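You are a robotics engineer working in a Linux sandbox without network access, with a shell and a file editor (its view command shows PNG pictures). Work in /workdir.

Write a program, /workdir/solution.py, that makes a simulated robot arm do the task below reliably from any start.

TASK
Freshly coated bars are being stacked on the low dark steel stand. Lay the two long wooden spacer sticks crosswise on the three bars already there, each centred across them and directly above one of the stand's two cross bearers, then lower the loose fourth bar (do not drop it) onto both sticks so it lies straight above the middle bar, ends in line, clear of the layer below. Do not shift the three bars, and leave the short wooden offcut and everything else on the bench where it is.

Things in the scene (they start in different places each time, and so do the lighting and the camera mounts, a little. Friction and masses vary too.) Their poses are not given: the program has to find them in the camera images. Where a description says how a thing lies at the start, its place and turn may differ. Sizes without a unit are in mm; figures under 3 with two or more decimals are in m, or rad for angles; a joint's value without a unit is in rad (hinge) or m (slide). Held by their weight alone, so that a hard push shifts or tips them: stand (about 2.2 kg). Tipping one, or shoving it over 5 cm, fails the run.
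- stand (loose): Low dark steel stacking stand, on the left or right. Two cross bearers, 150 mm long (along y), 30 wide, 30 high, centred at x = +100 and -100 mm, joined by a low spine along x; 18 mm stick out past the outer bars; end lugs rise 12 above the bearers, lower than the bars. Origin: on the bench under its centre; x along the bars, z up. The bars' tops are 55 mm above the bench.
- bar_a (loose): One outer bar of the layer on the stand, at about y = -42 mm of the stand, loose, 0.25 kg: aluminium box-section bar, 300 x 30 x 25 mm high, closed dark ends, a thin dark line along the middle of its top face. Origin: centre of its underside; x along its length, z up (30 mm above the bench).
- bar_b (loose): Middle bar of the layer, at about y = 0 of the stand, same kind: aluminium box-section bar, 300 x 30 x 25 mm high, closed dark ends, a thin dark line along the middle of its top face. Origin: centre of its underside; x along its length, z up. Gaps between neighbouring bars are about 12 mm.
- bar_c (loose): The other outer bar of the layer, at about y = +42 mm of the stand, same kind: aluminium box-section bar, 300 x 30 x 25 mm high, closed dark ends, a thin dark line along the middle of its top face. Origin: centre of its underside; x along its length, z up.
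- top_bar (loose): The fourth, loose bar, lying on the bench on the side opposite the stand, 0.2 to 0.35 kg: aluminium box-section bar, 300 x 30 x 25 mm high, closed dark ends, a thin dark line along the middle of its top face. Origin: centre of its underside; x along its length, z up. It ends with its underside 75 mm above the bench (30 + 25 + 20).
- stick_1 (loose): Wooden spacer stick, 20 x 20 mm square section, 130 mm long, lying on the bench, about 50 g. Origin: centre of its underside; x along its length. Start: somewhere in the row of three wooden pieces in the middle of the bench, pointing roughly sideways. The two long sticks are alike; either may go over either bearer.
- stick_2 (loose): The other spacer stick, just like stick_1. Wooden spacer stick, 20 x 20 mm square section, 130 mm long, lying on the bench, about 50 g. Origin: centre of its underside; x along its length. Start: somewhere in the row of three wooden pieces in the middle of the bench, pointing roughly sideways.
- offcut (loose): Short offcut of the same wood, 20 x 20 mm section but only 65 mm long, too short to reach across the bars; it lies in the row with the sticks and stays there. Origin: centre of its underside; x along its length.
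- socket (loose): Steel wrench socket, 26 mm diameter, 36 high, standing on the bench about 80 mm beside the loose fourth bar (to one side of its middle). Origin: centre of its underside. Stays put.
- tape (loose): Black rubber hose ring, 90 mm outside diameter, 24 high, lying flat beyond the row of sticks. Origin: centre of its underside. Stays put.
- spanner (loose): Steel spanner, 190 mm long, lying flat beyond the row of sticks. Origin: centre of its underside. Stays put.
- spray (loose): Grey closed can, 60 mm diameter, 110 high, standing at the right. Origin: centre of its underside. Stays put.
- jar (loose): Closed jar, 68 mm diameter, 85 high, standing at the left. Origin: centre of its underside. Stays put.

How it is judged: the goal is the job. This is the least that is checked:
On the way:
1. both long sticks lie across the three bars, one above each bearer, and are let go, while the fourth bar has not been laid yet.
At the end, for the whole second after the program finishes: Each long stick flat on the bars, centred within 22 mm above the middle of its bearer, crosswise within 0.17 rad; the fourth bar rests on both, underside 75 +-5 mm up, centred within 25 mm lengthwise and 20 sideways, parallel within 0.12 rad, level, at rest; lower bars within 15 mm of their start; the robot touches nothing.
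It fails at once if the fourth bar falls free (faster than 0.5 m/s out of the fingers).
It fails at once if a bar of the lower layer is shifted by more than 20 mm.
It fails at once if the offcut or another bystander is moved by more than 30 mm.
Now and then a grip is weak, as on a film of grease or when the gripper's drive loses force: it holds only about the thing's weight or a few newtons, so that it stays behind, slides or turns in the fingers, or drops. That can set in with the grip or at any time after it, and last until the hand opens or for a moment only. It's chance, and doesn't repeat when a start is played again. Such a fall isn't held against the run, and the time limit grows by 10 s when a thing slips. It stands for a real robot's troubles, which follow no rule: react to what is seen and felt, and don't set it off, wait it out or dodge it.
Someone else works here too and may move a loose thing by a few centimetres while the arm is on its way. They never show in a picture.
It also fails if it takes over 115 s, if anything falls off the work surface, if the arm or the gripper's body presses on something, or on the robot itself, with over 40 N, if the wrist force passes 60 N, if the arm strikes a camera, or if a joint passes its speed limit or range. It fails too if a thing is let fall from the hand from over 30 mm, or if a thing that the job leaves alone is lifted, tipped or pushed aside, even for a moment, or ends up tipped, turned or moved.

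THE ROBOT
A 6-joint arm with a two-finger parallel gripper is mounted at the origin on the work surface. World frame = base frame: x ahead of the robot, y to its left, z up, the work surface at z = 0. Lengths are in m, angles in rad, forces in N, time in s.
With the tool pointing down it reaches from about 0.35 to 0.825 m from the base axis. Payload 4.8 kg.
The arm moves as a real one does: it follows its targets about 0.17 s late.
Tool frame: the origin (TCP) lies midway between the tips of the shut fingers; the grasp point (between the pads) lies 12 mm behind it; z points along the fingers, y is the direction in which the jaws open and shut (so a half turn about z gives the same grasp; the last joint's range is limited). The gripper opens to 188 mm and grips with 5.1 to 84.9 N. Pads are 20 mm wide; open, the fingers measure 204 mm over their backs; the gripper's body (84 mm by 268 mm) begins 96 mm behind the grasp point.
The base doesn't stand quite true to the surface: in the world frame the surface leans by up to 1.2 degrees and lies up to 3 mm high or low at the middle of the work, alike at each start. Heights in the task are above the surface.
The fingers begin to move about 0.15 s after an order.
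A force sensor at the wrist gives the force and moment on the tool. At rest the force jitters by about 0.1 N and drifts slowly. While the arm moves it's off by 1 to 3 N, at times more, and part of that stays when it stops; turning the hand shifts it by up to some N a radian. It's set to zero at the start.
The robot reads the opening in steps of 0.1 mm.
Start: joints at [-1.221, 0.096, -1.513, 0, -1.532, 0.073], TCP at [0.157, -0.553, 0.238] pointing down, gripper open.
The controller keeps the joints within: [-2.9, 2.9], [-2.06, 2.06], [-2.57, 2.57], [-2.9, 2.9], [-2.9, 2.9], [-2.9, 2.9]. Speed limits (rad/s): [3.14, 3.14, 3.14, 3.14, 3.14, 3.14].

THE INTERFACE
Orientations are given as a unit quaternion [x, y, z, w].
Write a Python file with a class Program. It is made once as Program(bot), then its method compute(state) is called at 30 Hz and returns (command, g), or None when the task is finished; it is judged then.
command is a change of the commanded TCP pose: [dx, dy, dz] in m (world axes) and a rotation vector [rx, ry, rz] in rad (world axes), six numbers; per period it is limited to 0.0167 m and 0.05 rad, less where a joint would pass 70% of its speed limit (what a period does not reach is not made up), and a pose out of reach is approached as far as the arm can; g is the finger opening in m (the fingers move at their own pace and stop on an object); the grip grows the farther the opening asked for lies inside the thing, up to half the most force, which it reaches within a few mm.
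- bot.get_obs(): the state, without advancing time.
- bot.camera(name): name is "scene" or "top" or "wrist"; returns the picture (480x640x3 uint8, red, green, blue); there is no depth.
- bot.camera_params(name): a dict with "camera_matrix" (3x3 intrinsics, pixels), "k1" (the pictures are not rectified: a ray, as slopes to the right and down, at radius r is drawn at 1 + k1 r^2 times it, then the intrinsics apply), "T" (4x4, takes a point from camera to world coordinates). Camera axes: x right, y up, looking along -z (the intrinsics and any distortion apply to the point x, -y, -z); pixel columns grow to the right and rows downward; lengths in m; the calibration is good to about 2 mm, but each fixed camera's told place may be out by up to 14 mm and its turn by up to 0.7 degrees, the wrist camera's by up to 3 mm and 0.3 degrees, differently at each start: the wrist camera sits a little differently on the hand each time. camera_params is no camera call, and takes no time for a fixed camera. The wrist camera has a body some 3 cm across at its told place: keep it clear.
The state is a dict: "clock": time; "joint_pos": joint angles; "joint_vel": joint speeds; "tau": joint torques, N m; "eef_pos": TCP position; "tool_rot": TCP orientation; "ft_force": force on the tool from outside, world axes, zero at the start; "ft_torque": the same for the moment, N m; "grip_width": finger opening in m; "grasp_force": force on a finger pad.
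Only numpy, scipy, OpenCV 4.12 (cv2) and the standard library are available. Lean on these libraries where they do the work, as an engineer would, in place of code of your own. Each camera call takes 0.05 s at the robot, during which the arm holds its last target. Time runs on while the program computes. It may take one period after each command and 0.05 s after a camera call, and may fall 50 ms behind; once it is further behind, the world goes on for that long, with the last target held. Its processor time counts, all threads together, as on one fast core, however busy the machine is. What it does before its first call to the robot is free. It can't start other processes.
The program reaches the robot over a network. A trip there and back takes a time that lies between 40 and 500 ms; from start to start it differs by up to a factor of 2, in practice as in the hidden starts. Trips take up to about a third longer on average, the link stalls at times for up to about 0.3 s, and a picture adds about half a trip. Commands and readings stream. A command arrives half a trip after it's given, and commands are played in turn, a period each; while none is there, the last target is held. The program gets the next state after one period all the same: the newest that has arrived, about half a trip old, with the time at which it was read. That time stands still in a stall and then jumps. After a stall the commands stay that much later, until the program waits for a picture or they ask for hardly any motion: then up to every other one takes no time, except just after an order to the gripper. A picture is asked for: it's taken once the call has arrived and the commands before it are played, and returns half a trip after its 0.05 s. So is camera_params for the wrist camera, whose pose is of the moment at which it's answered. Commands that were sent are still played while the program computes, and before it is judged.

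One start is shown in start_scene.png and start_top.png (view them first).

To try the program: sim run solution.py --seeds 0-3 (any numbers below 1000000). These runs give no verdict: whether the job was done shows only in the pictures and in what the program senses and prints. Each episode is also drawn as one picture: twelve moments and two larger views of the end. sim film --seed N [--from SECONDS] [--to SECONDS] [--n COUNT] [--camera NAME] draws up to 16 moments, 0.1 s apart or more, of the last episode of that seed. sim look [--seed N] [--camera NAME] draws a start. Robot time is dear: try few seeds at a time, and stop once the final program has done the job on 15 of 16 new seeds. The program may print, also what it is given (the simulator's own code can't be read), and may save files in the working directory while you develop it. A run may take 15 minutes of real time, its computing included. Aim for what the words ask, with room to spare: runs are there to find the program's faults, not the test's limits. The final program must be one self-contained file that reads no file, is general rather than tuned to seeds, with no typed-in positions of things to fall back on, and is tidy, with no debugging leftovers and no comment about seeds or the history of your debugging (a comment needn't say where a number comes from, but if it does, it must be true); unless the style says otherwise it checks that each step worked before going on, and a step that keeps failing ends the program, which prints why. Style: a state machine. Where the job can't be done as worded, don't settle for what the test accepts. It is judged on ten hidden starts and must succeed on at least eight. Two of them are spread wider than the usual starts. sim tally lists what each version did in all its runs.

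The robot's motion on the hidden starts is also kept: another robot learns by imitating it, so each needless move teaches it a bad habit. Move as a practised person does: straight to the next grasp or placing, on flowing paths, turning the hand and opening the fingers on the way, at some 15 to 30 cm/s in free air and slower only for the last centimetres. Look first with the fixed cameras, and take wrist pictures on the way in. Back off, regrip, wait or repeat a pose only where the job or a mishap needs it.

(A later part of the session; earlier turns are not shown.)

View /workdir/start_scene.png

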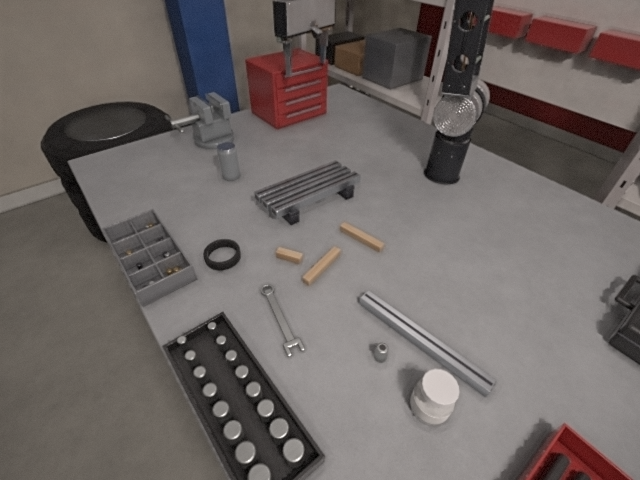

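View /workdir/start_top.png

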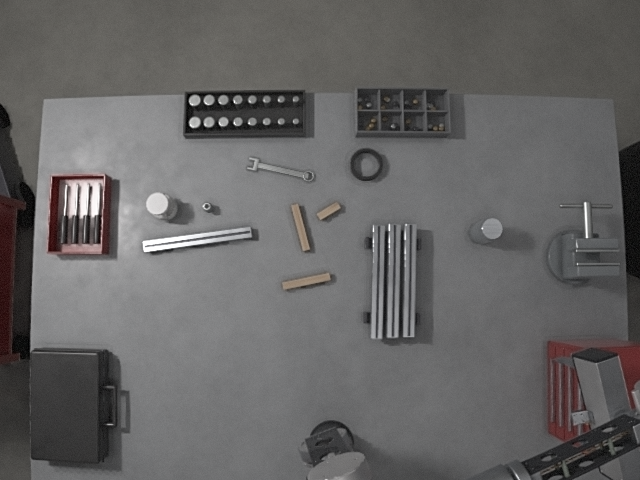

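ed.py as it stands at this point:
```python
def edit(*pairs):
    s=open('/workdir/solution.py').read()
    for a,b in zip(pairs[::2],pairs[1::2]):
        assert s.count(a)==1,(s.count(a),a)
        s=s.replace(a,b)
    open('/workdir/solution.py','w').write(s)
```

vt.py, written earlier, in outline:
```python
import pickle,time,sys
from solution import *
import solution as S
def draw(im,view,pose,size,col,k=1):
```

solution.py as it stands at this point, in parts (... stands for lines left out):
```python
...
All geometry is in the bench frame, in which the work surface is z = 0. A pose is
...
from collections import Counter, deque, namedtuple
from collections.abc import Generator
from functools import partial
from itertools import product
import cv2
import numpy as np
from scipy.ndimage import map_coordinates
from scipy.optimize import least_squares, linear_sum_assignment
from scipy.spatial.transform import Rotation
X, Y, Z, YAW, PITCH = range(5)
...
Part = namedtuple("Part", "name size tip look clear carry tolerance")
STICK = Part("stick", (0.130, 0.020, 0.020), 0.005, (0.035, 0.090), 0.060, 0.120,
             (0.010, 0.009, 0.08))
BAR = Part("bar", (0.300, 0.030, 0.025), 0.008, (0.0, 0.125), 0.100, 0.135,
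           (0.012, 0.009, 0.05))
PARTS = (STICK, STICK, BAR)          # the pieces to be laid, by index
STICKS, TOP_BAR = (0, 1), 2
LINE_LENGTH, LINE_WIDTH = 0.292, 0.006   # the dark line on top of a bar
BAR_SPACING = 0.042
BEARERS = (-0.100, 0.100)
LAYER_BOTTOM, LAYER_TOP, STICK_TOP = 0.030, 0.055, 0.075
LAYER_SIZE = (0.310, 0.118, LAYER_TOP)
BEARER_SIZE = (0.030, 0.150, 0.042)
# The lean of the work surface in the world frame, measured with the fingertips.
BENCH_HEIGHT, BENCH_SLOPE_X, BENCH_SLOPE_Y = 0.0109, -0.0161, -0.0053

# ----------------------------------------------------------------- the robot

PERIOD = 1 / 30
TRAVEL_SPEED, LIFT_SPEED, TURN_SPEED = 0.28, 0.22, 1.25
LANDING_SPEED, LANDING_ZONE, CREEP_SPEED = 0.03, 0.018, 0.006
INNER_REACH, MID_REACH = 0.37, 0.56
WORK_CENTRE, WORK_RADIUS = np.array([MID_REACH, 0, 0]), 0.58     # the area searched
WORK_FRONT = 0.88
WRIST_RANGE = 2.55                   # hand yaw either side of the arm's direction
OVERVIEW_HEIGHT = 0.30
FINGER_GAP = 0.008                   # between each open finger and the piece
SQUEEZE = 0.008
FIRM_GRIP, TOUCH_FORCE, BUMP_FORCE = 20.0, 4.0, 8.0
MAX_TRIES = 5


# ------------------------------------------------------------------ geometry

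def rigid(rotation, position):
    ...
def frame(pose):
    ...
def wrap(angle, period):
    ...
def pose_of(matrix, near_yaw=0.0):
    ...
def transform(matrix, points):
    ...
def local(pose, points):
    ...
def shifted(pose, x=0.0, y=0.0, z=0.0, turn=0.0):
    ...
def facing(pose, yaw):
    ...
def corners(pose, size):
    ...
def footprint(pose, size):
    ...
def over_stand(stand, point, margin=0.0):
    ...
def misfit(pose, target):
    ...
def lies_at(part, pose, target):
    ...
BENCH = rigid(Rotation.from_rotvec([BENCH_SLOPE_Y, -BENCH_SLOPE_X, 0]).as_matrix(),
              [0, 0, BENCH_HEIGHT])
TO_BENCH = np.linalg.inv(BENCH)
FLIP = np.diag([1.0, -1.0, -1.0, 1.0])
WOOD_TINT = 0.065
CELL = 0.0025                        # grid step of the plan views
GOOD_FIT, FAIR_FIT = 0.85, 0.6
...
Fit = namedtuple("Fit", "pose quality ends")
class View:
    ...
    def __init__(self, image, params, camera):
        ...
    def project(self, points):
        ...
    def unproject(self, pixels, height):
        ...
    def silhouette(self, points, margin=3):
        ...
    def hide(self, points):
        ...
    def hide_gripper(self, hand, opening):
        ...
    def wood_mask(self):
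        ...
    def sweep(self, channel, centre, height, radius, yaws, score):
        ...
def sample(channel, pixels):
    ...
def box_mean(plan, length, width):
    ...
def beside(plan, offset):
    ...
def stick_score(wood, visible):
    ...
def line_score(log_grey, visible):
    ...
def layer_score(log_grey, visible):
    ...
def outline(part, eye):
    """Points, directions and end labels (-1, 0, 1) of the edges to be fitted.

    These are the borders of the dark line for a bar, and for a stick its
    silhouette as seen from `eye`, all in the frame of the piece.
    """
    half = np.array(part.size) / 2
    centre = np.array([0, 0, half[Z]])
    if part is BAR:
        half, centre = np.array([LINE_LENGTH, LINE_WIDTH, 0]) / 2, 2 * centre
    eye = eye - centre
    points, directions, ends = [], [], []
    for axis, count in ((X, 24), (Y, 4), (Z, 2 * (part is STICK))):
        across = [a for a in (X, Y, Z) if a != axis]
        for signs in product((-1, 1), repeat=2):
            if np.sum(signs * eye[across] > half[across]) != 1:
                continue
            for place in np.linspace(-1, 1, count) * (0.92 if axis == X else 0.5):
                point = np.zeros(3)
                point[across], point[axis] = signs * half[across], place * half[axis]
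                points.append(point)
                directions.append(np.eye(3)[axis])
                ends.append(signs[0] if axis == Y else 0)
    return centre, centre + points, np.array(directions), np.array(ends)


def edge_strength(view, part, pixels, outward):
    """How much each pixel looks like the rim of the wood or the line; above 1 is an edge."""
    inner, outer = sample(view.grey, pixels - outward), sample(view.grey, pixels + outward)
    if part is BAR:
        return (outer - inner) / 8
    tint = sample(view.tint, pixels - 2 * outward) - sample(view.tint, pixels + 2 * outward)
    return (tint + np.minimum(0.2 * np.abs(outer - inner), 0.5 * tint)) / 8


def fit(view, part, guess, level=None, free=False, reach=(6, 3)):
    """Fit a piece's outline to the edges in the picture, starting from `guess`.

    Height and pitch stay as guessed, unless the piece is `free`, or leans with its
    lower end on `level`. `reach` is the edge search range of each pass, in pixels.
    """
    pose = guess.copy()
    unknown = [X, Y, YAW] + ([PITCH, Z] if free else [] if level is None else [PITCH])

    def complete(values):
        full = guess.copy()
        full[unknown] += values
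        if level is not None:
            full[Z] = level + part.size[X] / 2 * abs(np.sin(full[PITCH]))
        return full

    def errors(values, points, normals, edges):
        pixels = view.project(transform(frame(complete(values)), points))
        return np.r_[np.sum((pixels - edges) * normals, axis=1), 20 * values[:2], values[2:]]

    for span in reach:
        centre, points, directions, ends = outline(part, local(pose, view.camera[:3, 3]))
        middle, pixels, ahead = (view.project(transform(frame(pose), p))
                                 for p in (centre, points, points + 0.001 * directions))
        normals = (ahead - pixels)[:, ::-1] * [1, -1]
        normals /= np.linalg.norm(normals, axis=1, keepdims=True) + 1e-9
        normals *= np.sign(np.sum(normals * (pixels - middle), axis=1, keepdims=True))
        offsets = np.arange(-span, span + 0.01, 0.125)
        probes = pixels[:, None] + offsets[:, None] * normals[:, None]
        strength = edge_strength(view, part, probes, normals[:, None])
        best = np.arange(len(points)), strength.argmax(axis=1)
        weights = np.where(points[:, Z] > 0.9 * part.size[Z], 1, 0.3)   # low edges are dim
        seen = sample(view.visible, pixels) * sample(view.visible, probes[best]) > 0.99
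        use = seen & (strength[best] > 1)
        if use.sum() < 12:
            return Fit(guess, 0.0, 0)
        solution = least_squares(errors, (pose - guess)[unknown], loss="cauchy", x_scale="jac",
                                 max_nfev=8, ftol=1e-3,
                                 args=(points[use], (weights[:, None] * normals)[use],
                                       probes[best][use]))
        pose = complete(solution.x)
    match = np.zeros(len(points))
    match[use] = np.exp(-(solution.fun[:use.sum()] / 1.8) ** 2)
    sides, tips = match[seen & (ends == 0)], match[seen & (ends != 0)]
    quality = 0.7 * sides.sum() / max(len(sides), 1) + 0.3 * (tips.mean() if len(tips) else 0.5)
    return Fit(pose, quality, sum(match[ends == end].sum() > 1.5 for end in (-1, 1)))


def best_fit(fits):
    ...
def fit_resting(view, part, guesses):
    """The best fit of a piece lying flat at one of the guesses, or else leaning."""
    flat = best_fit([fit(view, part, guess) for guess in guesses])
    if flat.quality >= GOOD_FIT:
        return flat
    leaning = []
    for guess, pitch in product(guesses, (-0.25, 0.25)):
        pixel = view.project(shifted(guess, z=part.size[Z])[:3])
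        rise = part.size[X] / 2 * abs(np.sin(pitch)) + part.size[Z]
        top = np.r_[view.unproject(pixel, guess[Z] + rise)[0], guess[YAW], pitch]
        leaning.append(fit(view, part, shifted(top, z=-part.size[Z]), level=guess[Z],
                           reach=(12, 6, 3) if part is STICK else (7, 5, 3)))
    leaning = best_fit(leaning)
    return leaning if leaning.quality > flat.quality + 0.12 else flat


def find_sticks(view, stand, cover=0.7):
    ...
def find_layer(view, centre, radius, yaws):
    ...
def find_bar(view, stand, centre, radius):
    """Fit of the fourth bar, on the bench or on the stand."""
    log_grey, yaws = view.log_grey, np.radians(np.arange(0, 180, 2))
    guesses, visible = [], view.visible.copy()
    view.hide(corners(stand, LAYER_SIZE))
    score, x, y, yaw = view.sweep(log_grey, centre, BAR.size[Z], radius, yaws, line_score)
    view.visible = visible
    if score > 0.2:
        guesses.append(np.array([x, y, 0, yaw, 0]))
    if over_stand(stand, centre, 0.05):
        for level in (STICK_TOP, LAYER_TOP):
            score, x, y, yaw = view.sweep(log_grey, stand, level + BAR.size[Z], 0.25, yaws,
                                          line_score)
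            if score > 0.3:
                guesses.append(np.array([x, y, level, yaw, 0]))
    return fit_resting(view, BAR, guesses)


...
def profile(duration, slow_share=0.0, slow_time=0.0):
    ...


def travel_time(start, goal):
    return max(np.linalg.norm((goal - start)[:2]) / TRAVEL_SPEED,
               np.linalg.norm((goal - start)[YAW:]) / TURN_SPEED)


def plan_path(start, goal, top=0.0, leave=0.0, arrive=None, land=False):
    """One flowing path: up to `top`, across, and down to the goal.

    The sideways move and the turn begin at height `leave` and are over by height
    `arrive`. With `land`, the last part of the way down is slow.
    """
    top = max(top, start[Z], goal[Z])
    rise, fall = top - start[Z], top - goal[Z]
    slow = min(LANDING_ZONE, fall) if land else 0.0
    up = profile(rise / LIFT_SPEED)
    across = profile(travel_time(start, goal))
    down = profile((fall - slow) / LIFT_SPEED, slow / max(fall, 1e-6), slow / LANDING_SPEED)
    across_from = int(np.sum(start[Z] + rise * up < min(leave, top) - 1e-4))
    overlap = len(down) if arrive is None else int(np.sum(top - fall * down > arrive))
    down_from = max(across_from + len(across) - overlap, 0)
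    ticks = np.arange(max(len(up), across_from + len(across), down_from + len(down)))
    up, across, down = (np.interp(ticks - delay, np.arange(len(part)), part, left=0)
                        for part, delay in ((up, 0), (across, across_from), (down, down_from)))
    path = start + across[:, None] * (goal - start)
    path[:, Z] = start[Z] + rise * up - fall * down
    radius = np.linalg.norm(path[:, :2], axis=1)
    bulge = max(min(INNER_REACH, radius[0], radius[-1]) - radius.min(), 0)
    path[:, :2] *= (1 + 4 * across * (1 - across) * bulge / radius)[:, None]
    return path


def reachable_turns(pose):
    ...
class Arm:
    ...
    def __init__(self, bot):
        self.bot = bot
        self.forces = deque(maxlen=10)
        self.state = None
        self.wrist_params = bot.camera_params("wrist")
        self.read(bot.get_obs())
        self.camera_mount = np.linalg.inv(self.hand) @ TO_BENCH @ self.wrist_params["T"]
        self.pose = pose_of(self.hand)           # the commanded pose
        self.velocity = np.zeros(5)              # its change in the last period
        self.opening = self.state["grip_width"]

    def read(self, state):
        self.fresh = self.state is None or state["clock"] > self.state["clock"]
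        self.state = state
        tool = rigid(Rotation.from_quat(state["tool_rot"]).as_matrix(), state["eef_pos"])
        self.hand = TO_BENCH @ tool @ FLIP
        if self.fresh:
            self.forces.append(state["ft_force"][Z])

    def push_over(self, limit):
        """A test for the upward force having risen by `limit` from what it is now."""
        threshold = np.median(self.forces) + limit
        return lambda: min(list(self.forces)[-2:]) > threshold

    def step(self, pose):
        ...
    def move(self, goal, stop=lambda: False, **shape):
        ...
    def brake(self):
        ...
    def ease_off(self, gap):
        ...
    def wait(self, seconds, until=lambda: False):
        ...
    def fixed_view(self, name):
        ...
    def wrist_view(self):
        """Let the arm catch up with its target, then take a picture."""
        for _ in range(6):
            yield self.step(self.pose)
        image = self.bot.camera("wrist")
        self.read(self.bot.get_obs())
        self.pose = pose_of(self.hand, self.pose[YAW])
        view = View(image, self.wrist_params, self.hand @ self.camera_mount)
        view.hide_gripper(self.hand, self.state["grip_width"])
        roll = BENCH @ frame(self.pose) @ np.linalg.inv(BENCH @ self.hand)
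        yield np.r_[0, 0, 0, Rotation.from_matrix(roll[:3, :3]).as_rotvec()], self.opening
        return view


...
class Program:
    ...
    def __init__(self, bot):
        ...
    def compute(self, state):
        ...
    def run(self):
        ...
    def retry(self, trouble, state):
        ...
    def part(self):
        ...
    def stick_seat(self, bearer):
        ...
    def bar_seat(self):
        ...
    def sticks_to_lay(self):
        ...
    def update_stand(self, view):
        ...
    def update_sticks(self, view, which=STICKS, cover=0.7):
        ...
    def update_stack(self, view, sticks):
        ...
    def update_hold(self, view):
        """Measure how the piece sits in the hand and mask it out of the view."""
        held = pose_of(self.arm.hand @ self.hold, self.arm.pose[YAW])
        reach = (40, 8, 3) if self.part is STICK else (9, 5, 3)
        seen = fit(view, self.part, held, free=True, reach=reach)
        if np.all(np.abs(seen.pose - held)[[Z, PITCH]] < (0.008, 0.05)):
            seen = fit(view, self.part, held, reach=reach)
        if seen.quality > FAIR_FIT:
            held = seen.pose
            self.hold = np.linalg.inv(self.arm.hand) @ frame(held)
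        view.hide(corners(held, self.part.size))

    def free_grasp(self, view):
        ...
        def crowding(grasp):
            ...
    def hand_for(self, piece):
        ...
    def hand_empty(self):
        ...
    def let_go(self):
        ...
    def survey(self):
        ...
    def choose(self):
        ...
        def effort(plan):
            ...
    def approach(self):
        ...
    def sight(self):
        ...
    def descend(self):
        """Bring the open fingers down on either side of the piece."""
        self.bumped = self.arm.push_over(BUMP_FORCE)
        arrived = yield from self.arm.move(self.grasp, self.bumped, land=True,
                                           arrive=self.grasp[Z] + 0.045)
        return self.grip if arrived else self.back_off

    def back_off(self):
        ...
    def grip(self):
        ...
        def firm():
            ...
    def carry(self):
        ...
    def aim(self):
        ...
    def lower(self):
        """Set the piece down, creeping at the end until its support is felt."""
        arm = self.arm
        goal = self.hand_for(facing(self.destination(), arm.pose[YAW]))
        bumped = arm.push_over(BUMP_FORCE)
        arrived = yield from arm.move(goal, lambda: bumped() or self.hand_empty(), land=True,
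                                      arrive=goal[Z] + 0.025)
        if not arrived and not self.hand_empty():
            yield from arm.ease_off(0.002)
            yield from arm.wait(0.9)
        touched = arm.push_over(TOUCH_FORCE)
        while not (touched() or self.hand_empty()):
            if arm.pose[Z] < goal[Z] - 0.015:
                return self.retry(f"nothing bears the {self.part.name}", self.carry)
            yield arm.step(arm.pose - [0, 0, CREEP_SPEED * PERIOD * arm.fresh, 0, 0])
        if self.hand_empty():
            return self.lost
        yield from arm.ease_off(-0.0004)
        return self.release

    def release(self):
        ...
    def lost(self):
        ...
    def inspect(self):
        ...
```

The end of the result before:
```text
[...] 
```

```bash
cd /workdir; python3 - <<'E'
from ed import edit
edit('''    return Fit(pose, quality, sum(''','''    if part is BAR:
        quality *= min(0.4 + 0.8 * evenness(view, pose), 1)
    return Fit(pose, quality, sum(''',
'''def fit(view, part''','''def evenness(view, bar):
    """Near 1 if the top face is equally bright on both sides of the line, unlike at a shadow."""
    rows = (0, -0.011, -0.0065, 0.0065, 0.011)
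    grid = list(product(np.linspace(-0.135, 0.135, 28), rows, [BAR.size[Z]]))
    pixels = view.project(transform(frame(bar), grid)).reshape(-1, len(rows), 2)
    grey = sample(view.grey, pixels)[sample(view.visible, pixels).min(axis=1) > 0.99]
    rise = grey[:, 1:] - grey[:, :1]
    ratios = np.maximum(rise.min(axis=1), 0) / np.maximum(rise.max(axis=1), 1)
    return np.median(ratios) if len(ratios) else 0.0


def fit(view, part''',
'''        guesses.append(np.array([x, y, 0, yaw, 0]))
''','''        # The line found may be the bar's shadow, with the true line next to it.
        guesses += [shifted(np.array([x, y, 0, yaw, 0]), y=side) for side in (0, -0.019, 0.019)]
''',
"    leaning = best_fit(leaning)\n","    leaning = best_fit([f for f in leaning if abs(f.pose[PITCH]) < 0.75])\n",
"leaning.quality > flat.quality + 0.12","leaning.quality > max(flat.quality, FAIR_FIT) + 0.12",
'''        if np.all(np.abs(seen.pose - held)[[Z, PITCH]] < (0.008, 0.05)):
            seen = fit(view, self.part, held, reach=reach)
''','''        if seen.quality > FAIR_FIT and abs(seen.pose[PITCH] - held[PITCH]) > 0.07:
            held[PITCH] = seen.pose[PITCH]       # it has turned between the pads
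        seen = fit(view, self.part, held, reach=reach)
''',
"LANDING_SPEED, LANDING_ZONE, CREEP_SPEED = 0.03, 0.018, 0.006\n",
"LANDING_SPEED, LANDING_ZONE, CREEP_SPEED = 0.03, 0.016, 0.006\nOVERRUN = 0.0065                     # travel allowed between a contact and the stop\n",
"arrive=None, land=False):","arrive=None, land=None):",
"With `land`, the last part of the way down is slow.","If given, `land` is the speed for the last part of the way down.",
"slow / LANDING_SPEED)","slow / (land or 1))",
'''        self.wrist_params = bot.camera_params("wrist")
        self.read(bot.get_obs())
''','''        asked = bot.get_obs()["clock"]
        self.wrist_params = bot.camera_params("wrist")
        self.read(bot.get_obs())
        self.trips = [self.state["clock"] - asked]       # measured network round trips
''',
'''    def push_over(''','''    @property
    def landing_speed(self):
        return min(LANDING_SPEED, OVERRUN / (np.median(self.trips) + 2 * PERIOD))

    def push_over(''',
'''        image = self.bot.camera("wrist")
        self.read(self.bot.get_obs())
''','''        asked = self.state["clock"]
        image = self.bot.camera("wrist")
        self.read(self.bot.get_obs())
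        self.trips.append((self.state["clock"] - asked - 0.05) / 1.5)
''',
'''self.bumped, land=True,
                                           arrive=self.grasp[Z] + 0.045)''','''self.bumped, arrive=self.grasp[Z] + 0.045,
                                           land=self.arm.landing_speed)''',
'''self.hand_empty(), land=True,
                                      arrive=goal[Z] + 0.025)''','''self.hand_empty(),
                                      arrive=goal[Z] + 0.025, land=arm.landing_speed)''',
"20.0, 4.0, 8.0","20.0, 4.0, 7.0")
E
cat > devtail.py <<'E'

import pickle, os, time
np.set_printoptions(precision=4,suppress=True,linewidth=200)
REC=[];LOG=[];CUR=['']
_vi=View.__init__
def vi(s,im,p,c):
    _vi(s,im,p,c); P=PROG[0]
    REC.append(dict(im=im,p=p,c=c,hand=P.arm.hand.copy(),w=P.arm.state['grip_width'],state=CUR[0],t=P.arm.state['clock'],job=P.job,before=snap(P)))
View.__init__=vi
PROG=[]
def snap(P): return dict(stand=P.stand,layer=P.layer,pieces=list(P.pieces),hold=P.hold)
_P=Program
class Program(_P):
    def run(s):
        PROG[:]=[s]; REC.clear(); LOG.clear()
        s.fn='d/run_%d.pkl'%(time.time_ns()//1000%10**11); print(s.fn)
        state=s.survey
        while state is not None:
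            n=CUR[0]=state.__name__; k=len(REC); t0=s.arm.state['clock']
            state=state()
            if isinstance(state,Generator): state=yield from state
            if len(REC)>k: REC[-1]['after']=snap(s)
            x=''
            if n=='sight' and s.pieces[s.job] is not None: x=(s.pieces[s.job],misfit(s.pieces[s.job],REC[-1]['before']['pieces'][s.job]))
            if n in('aim',): x=pose_of(s.hold),s.stand,[misfit(s.pieces[i],s.stand) for i in STICKS if s.pieces[i][2]>.01]
            if n=='lower': x=pose_of(s.arm.hand@s.hold)[2].round(4),round(s.arm.landing_speed,3)
            if x!='': print('%.1f'%s.arm.state['clock'],n,s.job,*x)
            if n in('lost','back_off'): s.dump()
        s.dump()
    def dump(s): pickle.dump((REC,LOG),open(s.fn,'wb'))
    def compute(s,st):
        t=time.process_time(); r=super().compute(st)
        LOG.append((CUR[0],st,s.arm.pose.copy(),r,time.process_time()-t)); return r
E
cat solution.py devtail.py > dev.py; sim run dev.py --seeds 0-1
```

```text
seed 0: ran (34.12 s, 1.47 s of it while the program computed)
  peaks (forces smoothed over 0.04 s; joint_speed as a share of its limit): {'wrist_N': 11.07, 'joint_speed': 0.51}
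  printed:
    d/run_14188431511.pkl
    5.2 sight 0 [ 0.5146  0.0079  0.     -1.5569 -0.    ] [-0.0001 -0.0088  0.0051]
    9.9 aim 0 [-0.     -0.0015 -0.0049  0.0174 -0.071 ] [ 0.5739  0.3128  0.     -0.1812  0.    ] []
    11.2 lower 0 0.0605 0.023
    14.0 sight 1 [ 0.6314  0.1004  0.     -0.7393 -0.    ] [ 0.0011 -0.0028  0.0016]
    18.4 aim 1 [ 0.0033 -0.0015 -0.0031  0.0003  0.0741] [ 0.5737  0.3105  0.     -0.1811  0.    ] [array([-0.0966, -0.0019,  1.5494])]
    19.9 lower 1 0.0585 0.023
    23.7 sight 2 [ 0.6037 -0.2395  0.     -0.9904 -0.    ] [-0.0038 -0.0056  0.0231]
    29.8 s: the bars on the stand are not to be seen; trying again.
    29.8 aim 2 [ 0.0005 -0.0018 -0.0074  0.0014 -0.0003] [ 0.5737  0.3105  0.     -0.1811  0.    ] [array([-0.0966, -0.0019,  1.5494]), array([ 0.1   , -0.0008,  1.5694])]
    30.6 s: the bars on the stand are not to be seen; trying again.
    30.6 aim 2 [-0.0012 -0.0017 -0.0074  0.0109 -0.0916] [ 0.5737  0.3105  0.     -0.1811  0.    ] [array([-0.0966, -0.0019,  1.5494]), array([ 0.0997, -0.0005, -1.5695])]
    31.3 s: the bars on the stand are not to be seen; trying again.
    31.3 aim 2 [-0.0012 -0.0016 -0.0074  0.0101 -0.0916] [ 0.5737  0.3105  0.     -0.1811  0.    ] [array([-0.0966, -0.0019,  1.5494]), array([ 0.0999, -0.0012,  1.5701])]
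    31.9 s: the bars on the stand are not to be seen; trying again.
    31.9 aim 2 [-0.0012 -0.0017 -0.0074  0.0113 -0.0916] [ 0.5737  0.3105  0.     -0.1811  0.    ] [array([-0.0966, -0.0019,  1.5494]), array([ 0.0999, -0.001 , -1.5696])]
    Giving up after 5 tries: the bars on the stand are not to be seen.
    32.6 aim 2 [-0.0012 -0.0017 -0.0074  0.0105 -0.0916] [ 0.5737  0.3105  0.     -0.1811  0.    ] [array([-0.0966, -0.0019,  1.5494]), array([ 0.0998, -0.001 ,  1.5694])]
seed 1: ran (37.15 s, 1.59 s of it while the program computed)
  peaks (forces smoothed over 0.04 s; joint_speed as a share of its limit): {'wrist_N': 10.28, 'joint_speed': 0.34}
  printed:
    d/run_14188431993.pkl
    4.8 sight 1 [ 0.5013 -0.1138  0.     -1.1131 -0.    ] [0.022  0.0011 0.0089]
    9.3 aim 1 [-0.0013  0.0015 -0.0051 -0.0019  0.0012] [ 0.6189 -0.3386  0.      0.1899  0.    ] []
    11.2 lower 1 0.055 0.024
    14.9 sight 0 [ 0.5324  0.0921  0.     -1.2439 -0.    ] [0.0211 0.0052 0.0093]
    20.3 aim 0 [-0.0038  0.0013 -0.0043 -0.0213  0.17  ] [ 0.6203 -0.3408  0.      0.1908  0.    ] [array([-0.1005, -0.003 , -1.5694])]
    21.8 lower 0 0.0628 0.024
    26.4 sight 2 [ 0.5327  0.3876  0.     -1.3341 -0.    ] [0.0215 0.0059 0.0116]
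    33.0 s: the bars on the stand are not to be seen; trying again.
    33.0 aim 2 [-0.0015  0.0011 -0.0079  0.0109 -0.1   ] [ 0.6203 -0.3408  0.      0.1908  0.    ] [array([ 0.0964, -0.0015, -1.5662]), array([-0.1005, -0.003 , -1.5694])]
    33.7 s: the bars on the stand are not to be seen; trying again.
    33.7 aim 2 [-0.0015  0.0011 -0.0079  0.0108 -0.1   ] [ 0.6203 -0.3408  0.      0.1908  0.    ] [array([ 0.096 , -0.0022, -1.5616]), array([-0.1005, -0.003 , -1.5694])]
    34.3 s: the bars on the stand are not to be seen; trying again.
    34.3 aim 2 [-0.0015  0.001  -0.0079  0.0113 -0.1   ] [ 0.6203 -0.3408  0.      0.1908  0.    ] [array([ 0.0963, -0.0018, -1.5621]), array([-0.1005, -0.003 , -1.5694])]
    35.0 s: the bars on the stand are not to be seen; trying again.
    35.0 aim 2 [-0.0013  0.001  -0.0079  0.0113 -0.1   ] [ 0.6203 -0.3408  0.      0.1908  0.    ] [array([ 0.0959, -0.0026, -1.5627]), array([-0.1005, -0.003 , -1.5694])]
    Giving up after 5 tries: the bars on the stand are not to be seen.
    35.6 aim 2 [-0.0015  0.0011 -0.0079  0.0113 -0.1   ] [ 0.6203 -0.3408  0.      0.1908  0.    ] [array([ 0.096 , -0.0021, -1.5615]), array([-0.1005, -0.003 , -1.5694])]
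seed 0 drawn, picture: /workdir/pics/film_4_0.png
seed 1 drawn, picture: /workdir/pics/film_4_1.png
2 run
```

```bash
cd /workdir; cat > show.py <<'E'
from vt import *
def load(f): return pickle.load(open(f,'rb'))
def mk(r):
    v=View(r['im'],r['p'],r['c'])
    if r['c'][2,3]<1: v.hide_gripper(r['hand'],r['w'])
    return v
if __name__=='__main__':
  out=[]
  for a in sys.argv[1:]:
    f,_,ix=a.partition(':');rec,log=load(f)
    for i in (map(int,ix.split(',')) if ix else range(len(rec))):
        r=rec[i];v=mk(r);im=r['im'][...,::-1].copy();s=r.get('after',r['before'])
        cs,_=cv2.findContours((v.visible==0).astype(np.uint8),cv2.RETR_LIST,1);cv2.drawContours(im,cs,-1,(200,0,200),1)
        if s['layer'] is not None:
            for l in s['layer']: draw(im,v,l,BAR.size,(0,200,0))
            for b in BEARERS: draw(im,v,shifted(s['stand'],x=b),BEARER_SIZE,(0,200,200))
        for k,p in enumerate(s['pieces']):
            if r['state']=='aim' and k==r['job']: p=pose_of(r['hand']@s['hold'])
            if p is not None: draw(im,v,p,PARTS[k].size,(255,0,0))
        cv2.putText(im,'%d %s %.1f'%(i,r['state'],r['t']),(10,460),0,.7,(255,255,255),2);out.append(im)
  while len(out)%3: out.append(out[0]*0)
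  cv2.imwrite('m.png',np.vstack([np.hstack(out[k:k+3]) for k in range(0,len(out),3)]))
E
ls d; python3 show.py d/run_14188431511.pkl:1,2,3,4,5,6 d/run_14188431993.pkl:1,2,3,4,5,6
```

View /workdir/m.png

```text
probe0.pkl
probe1.pkl
run_14188431511.pkl
run_14188431993.pkl
```

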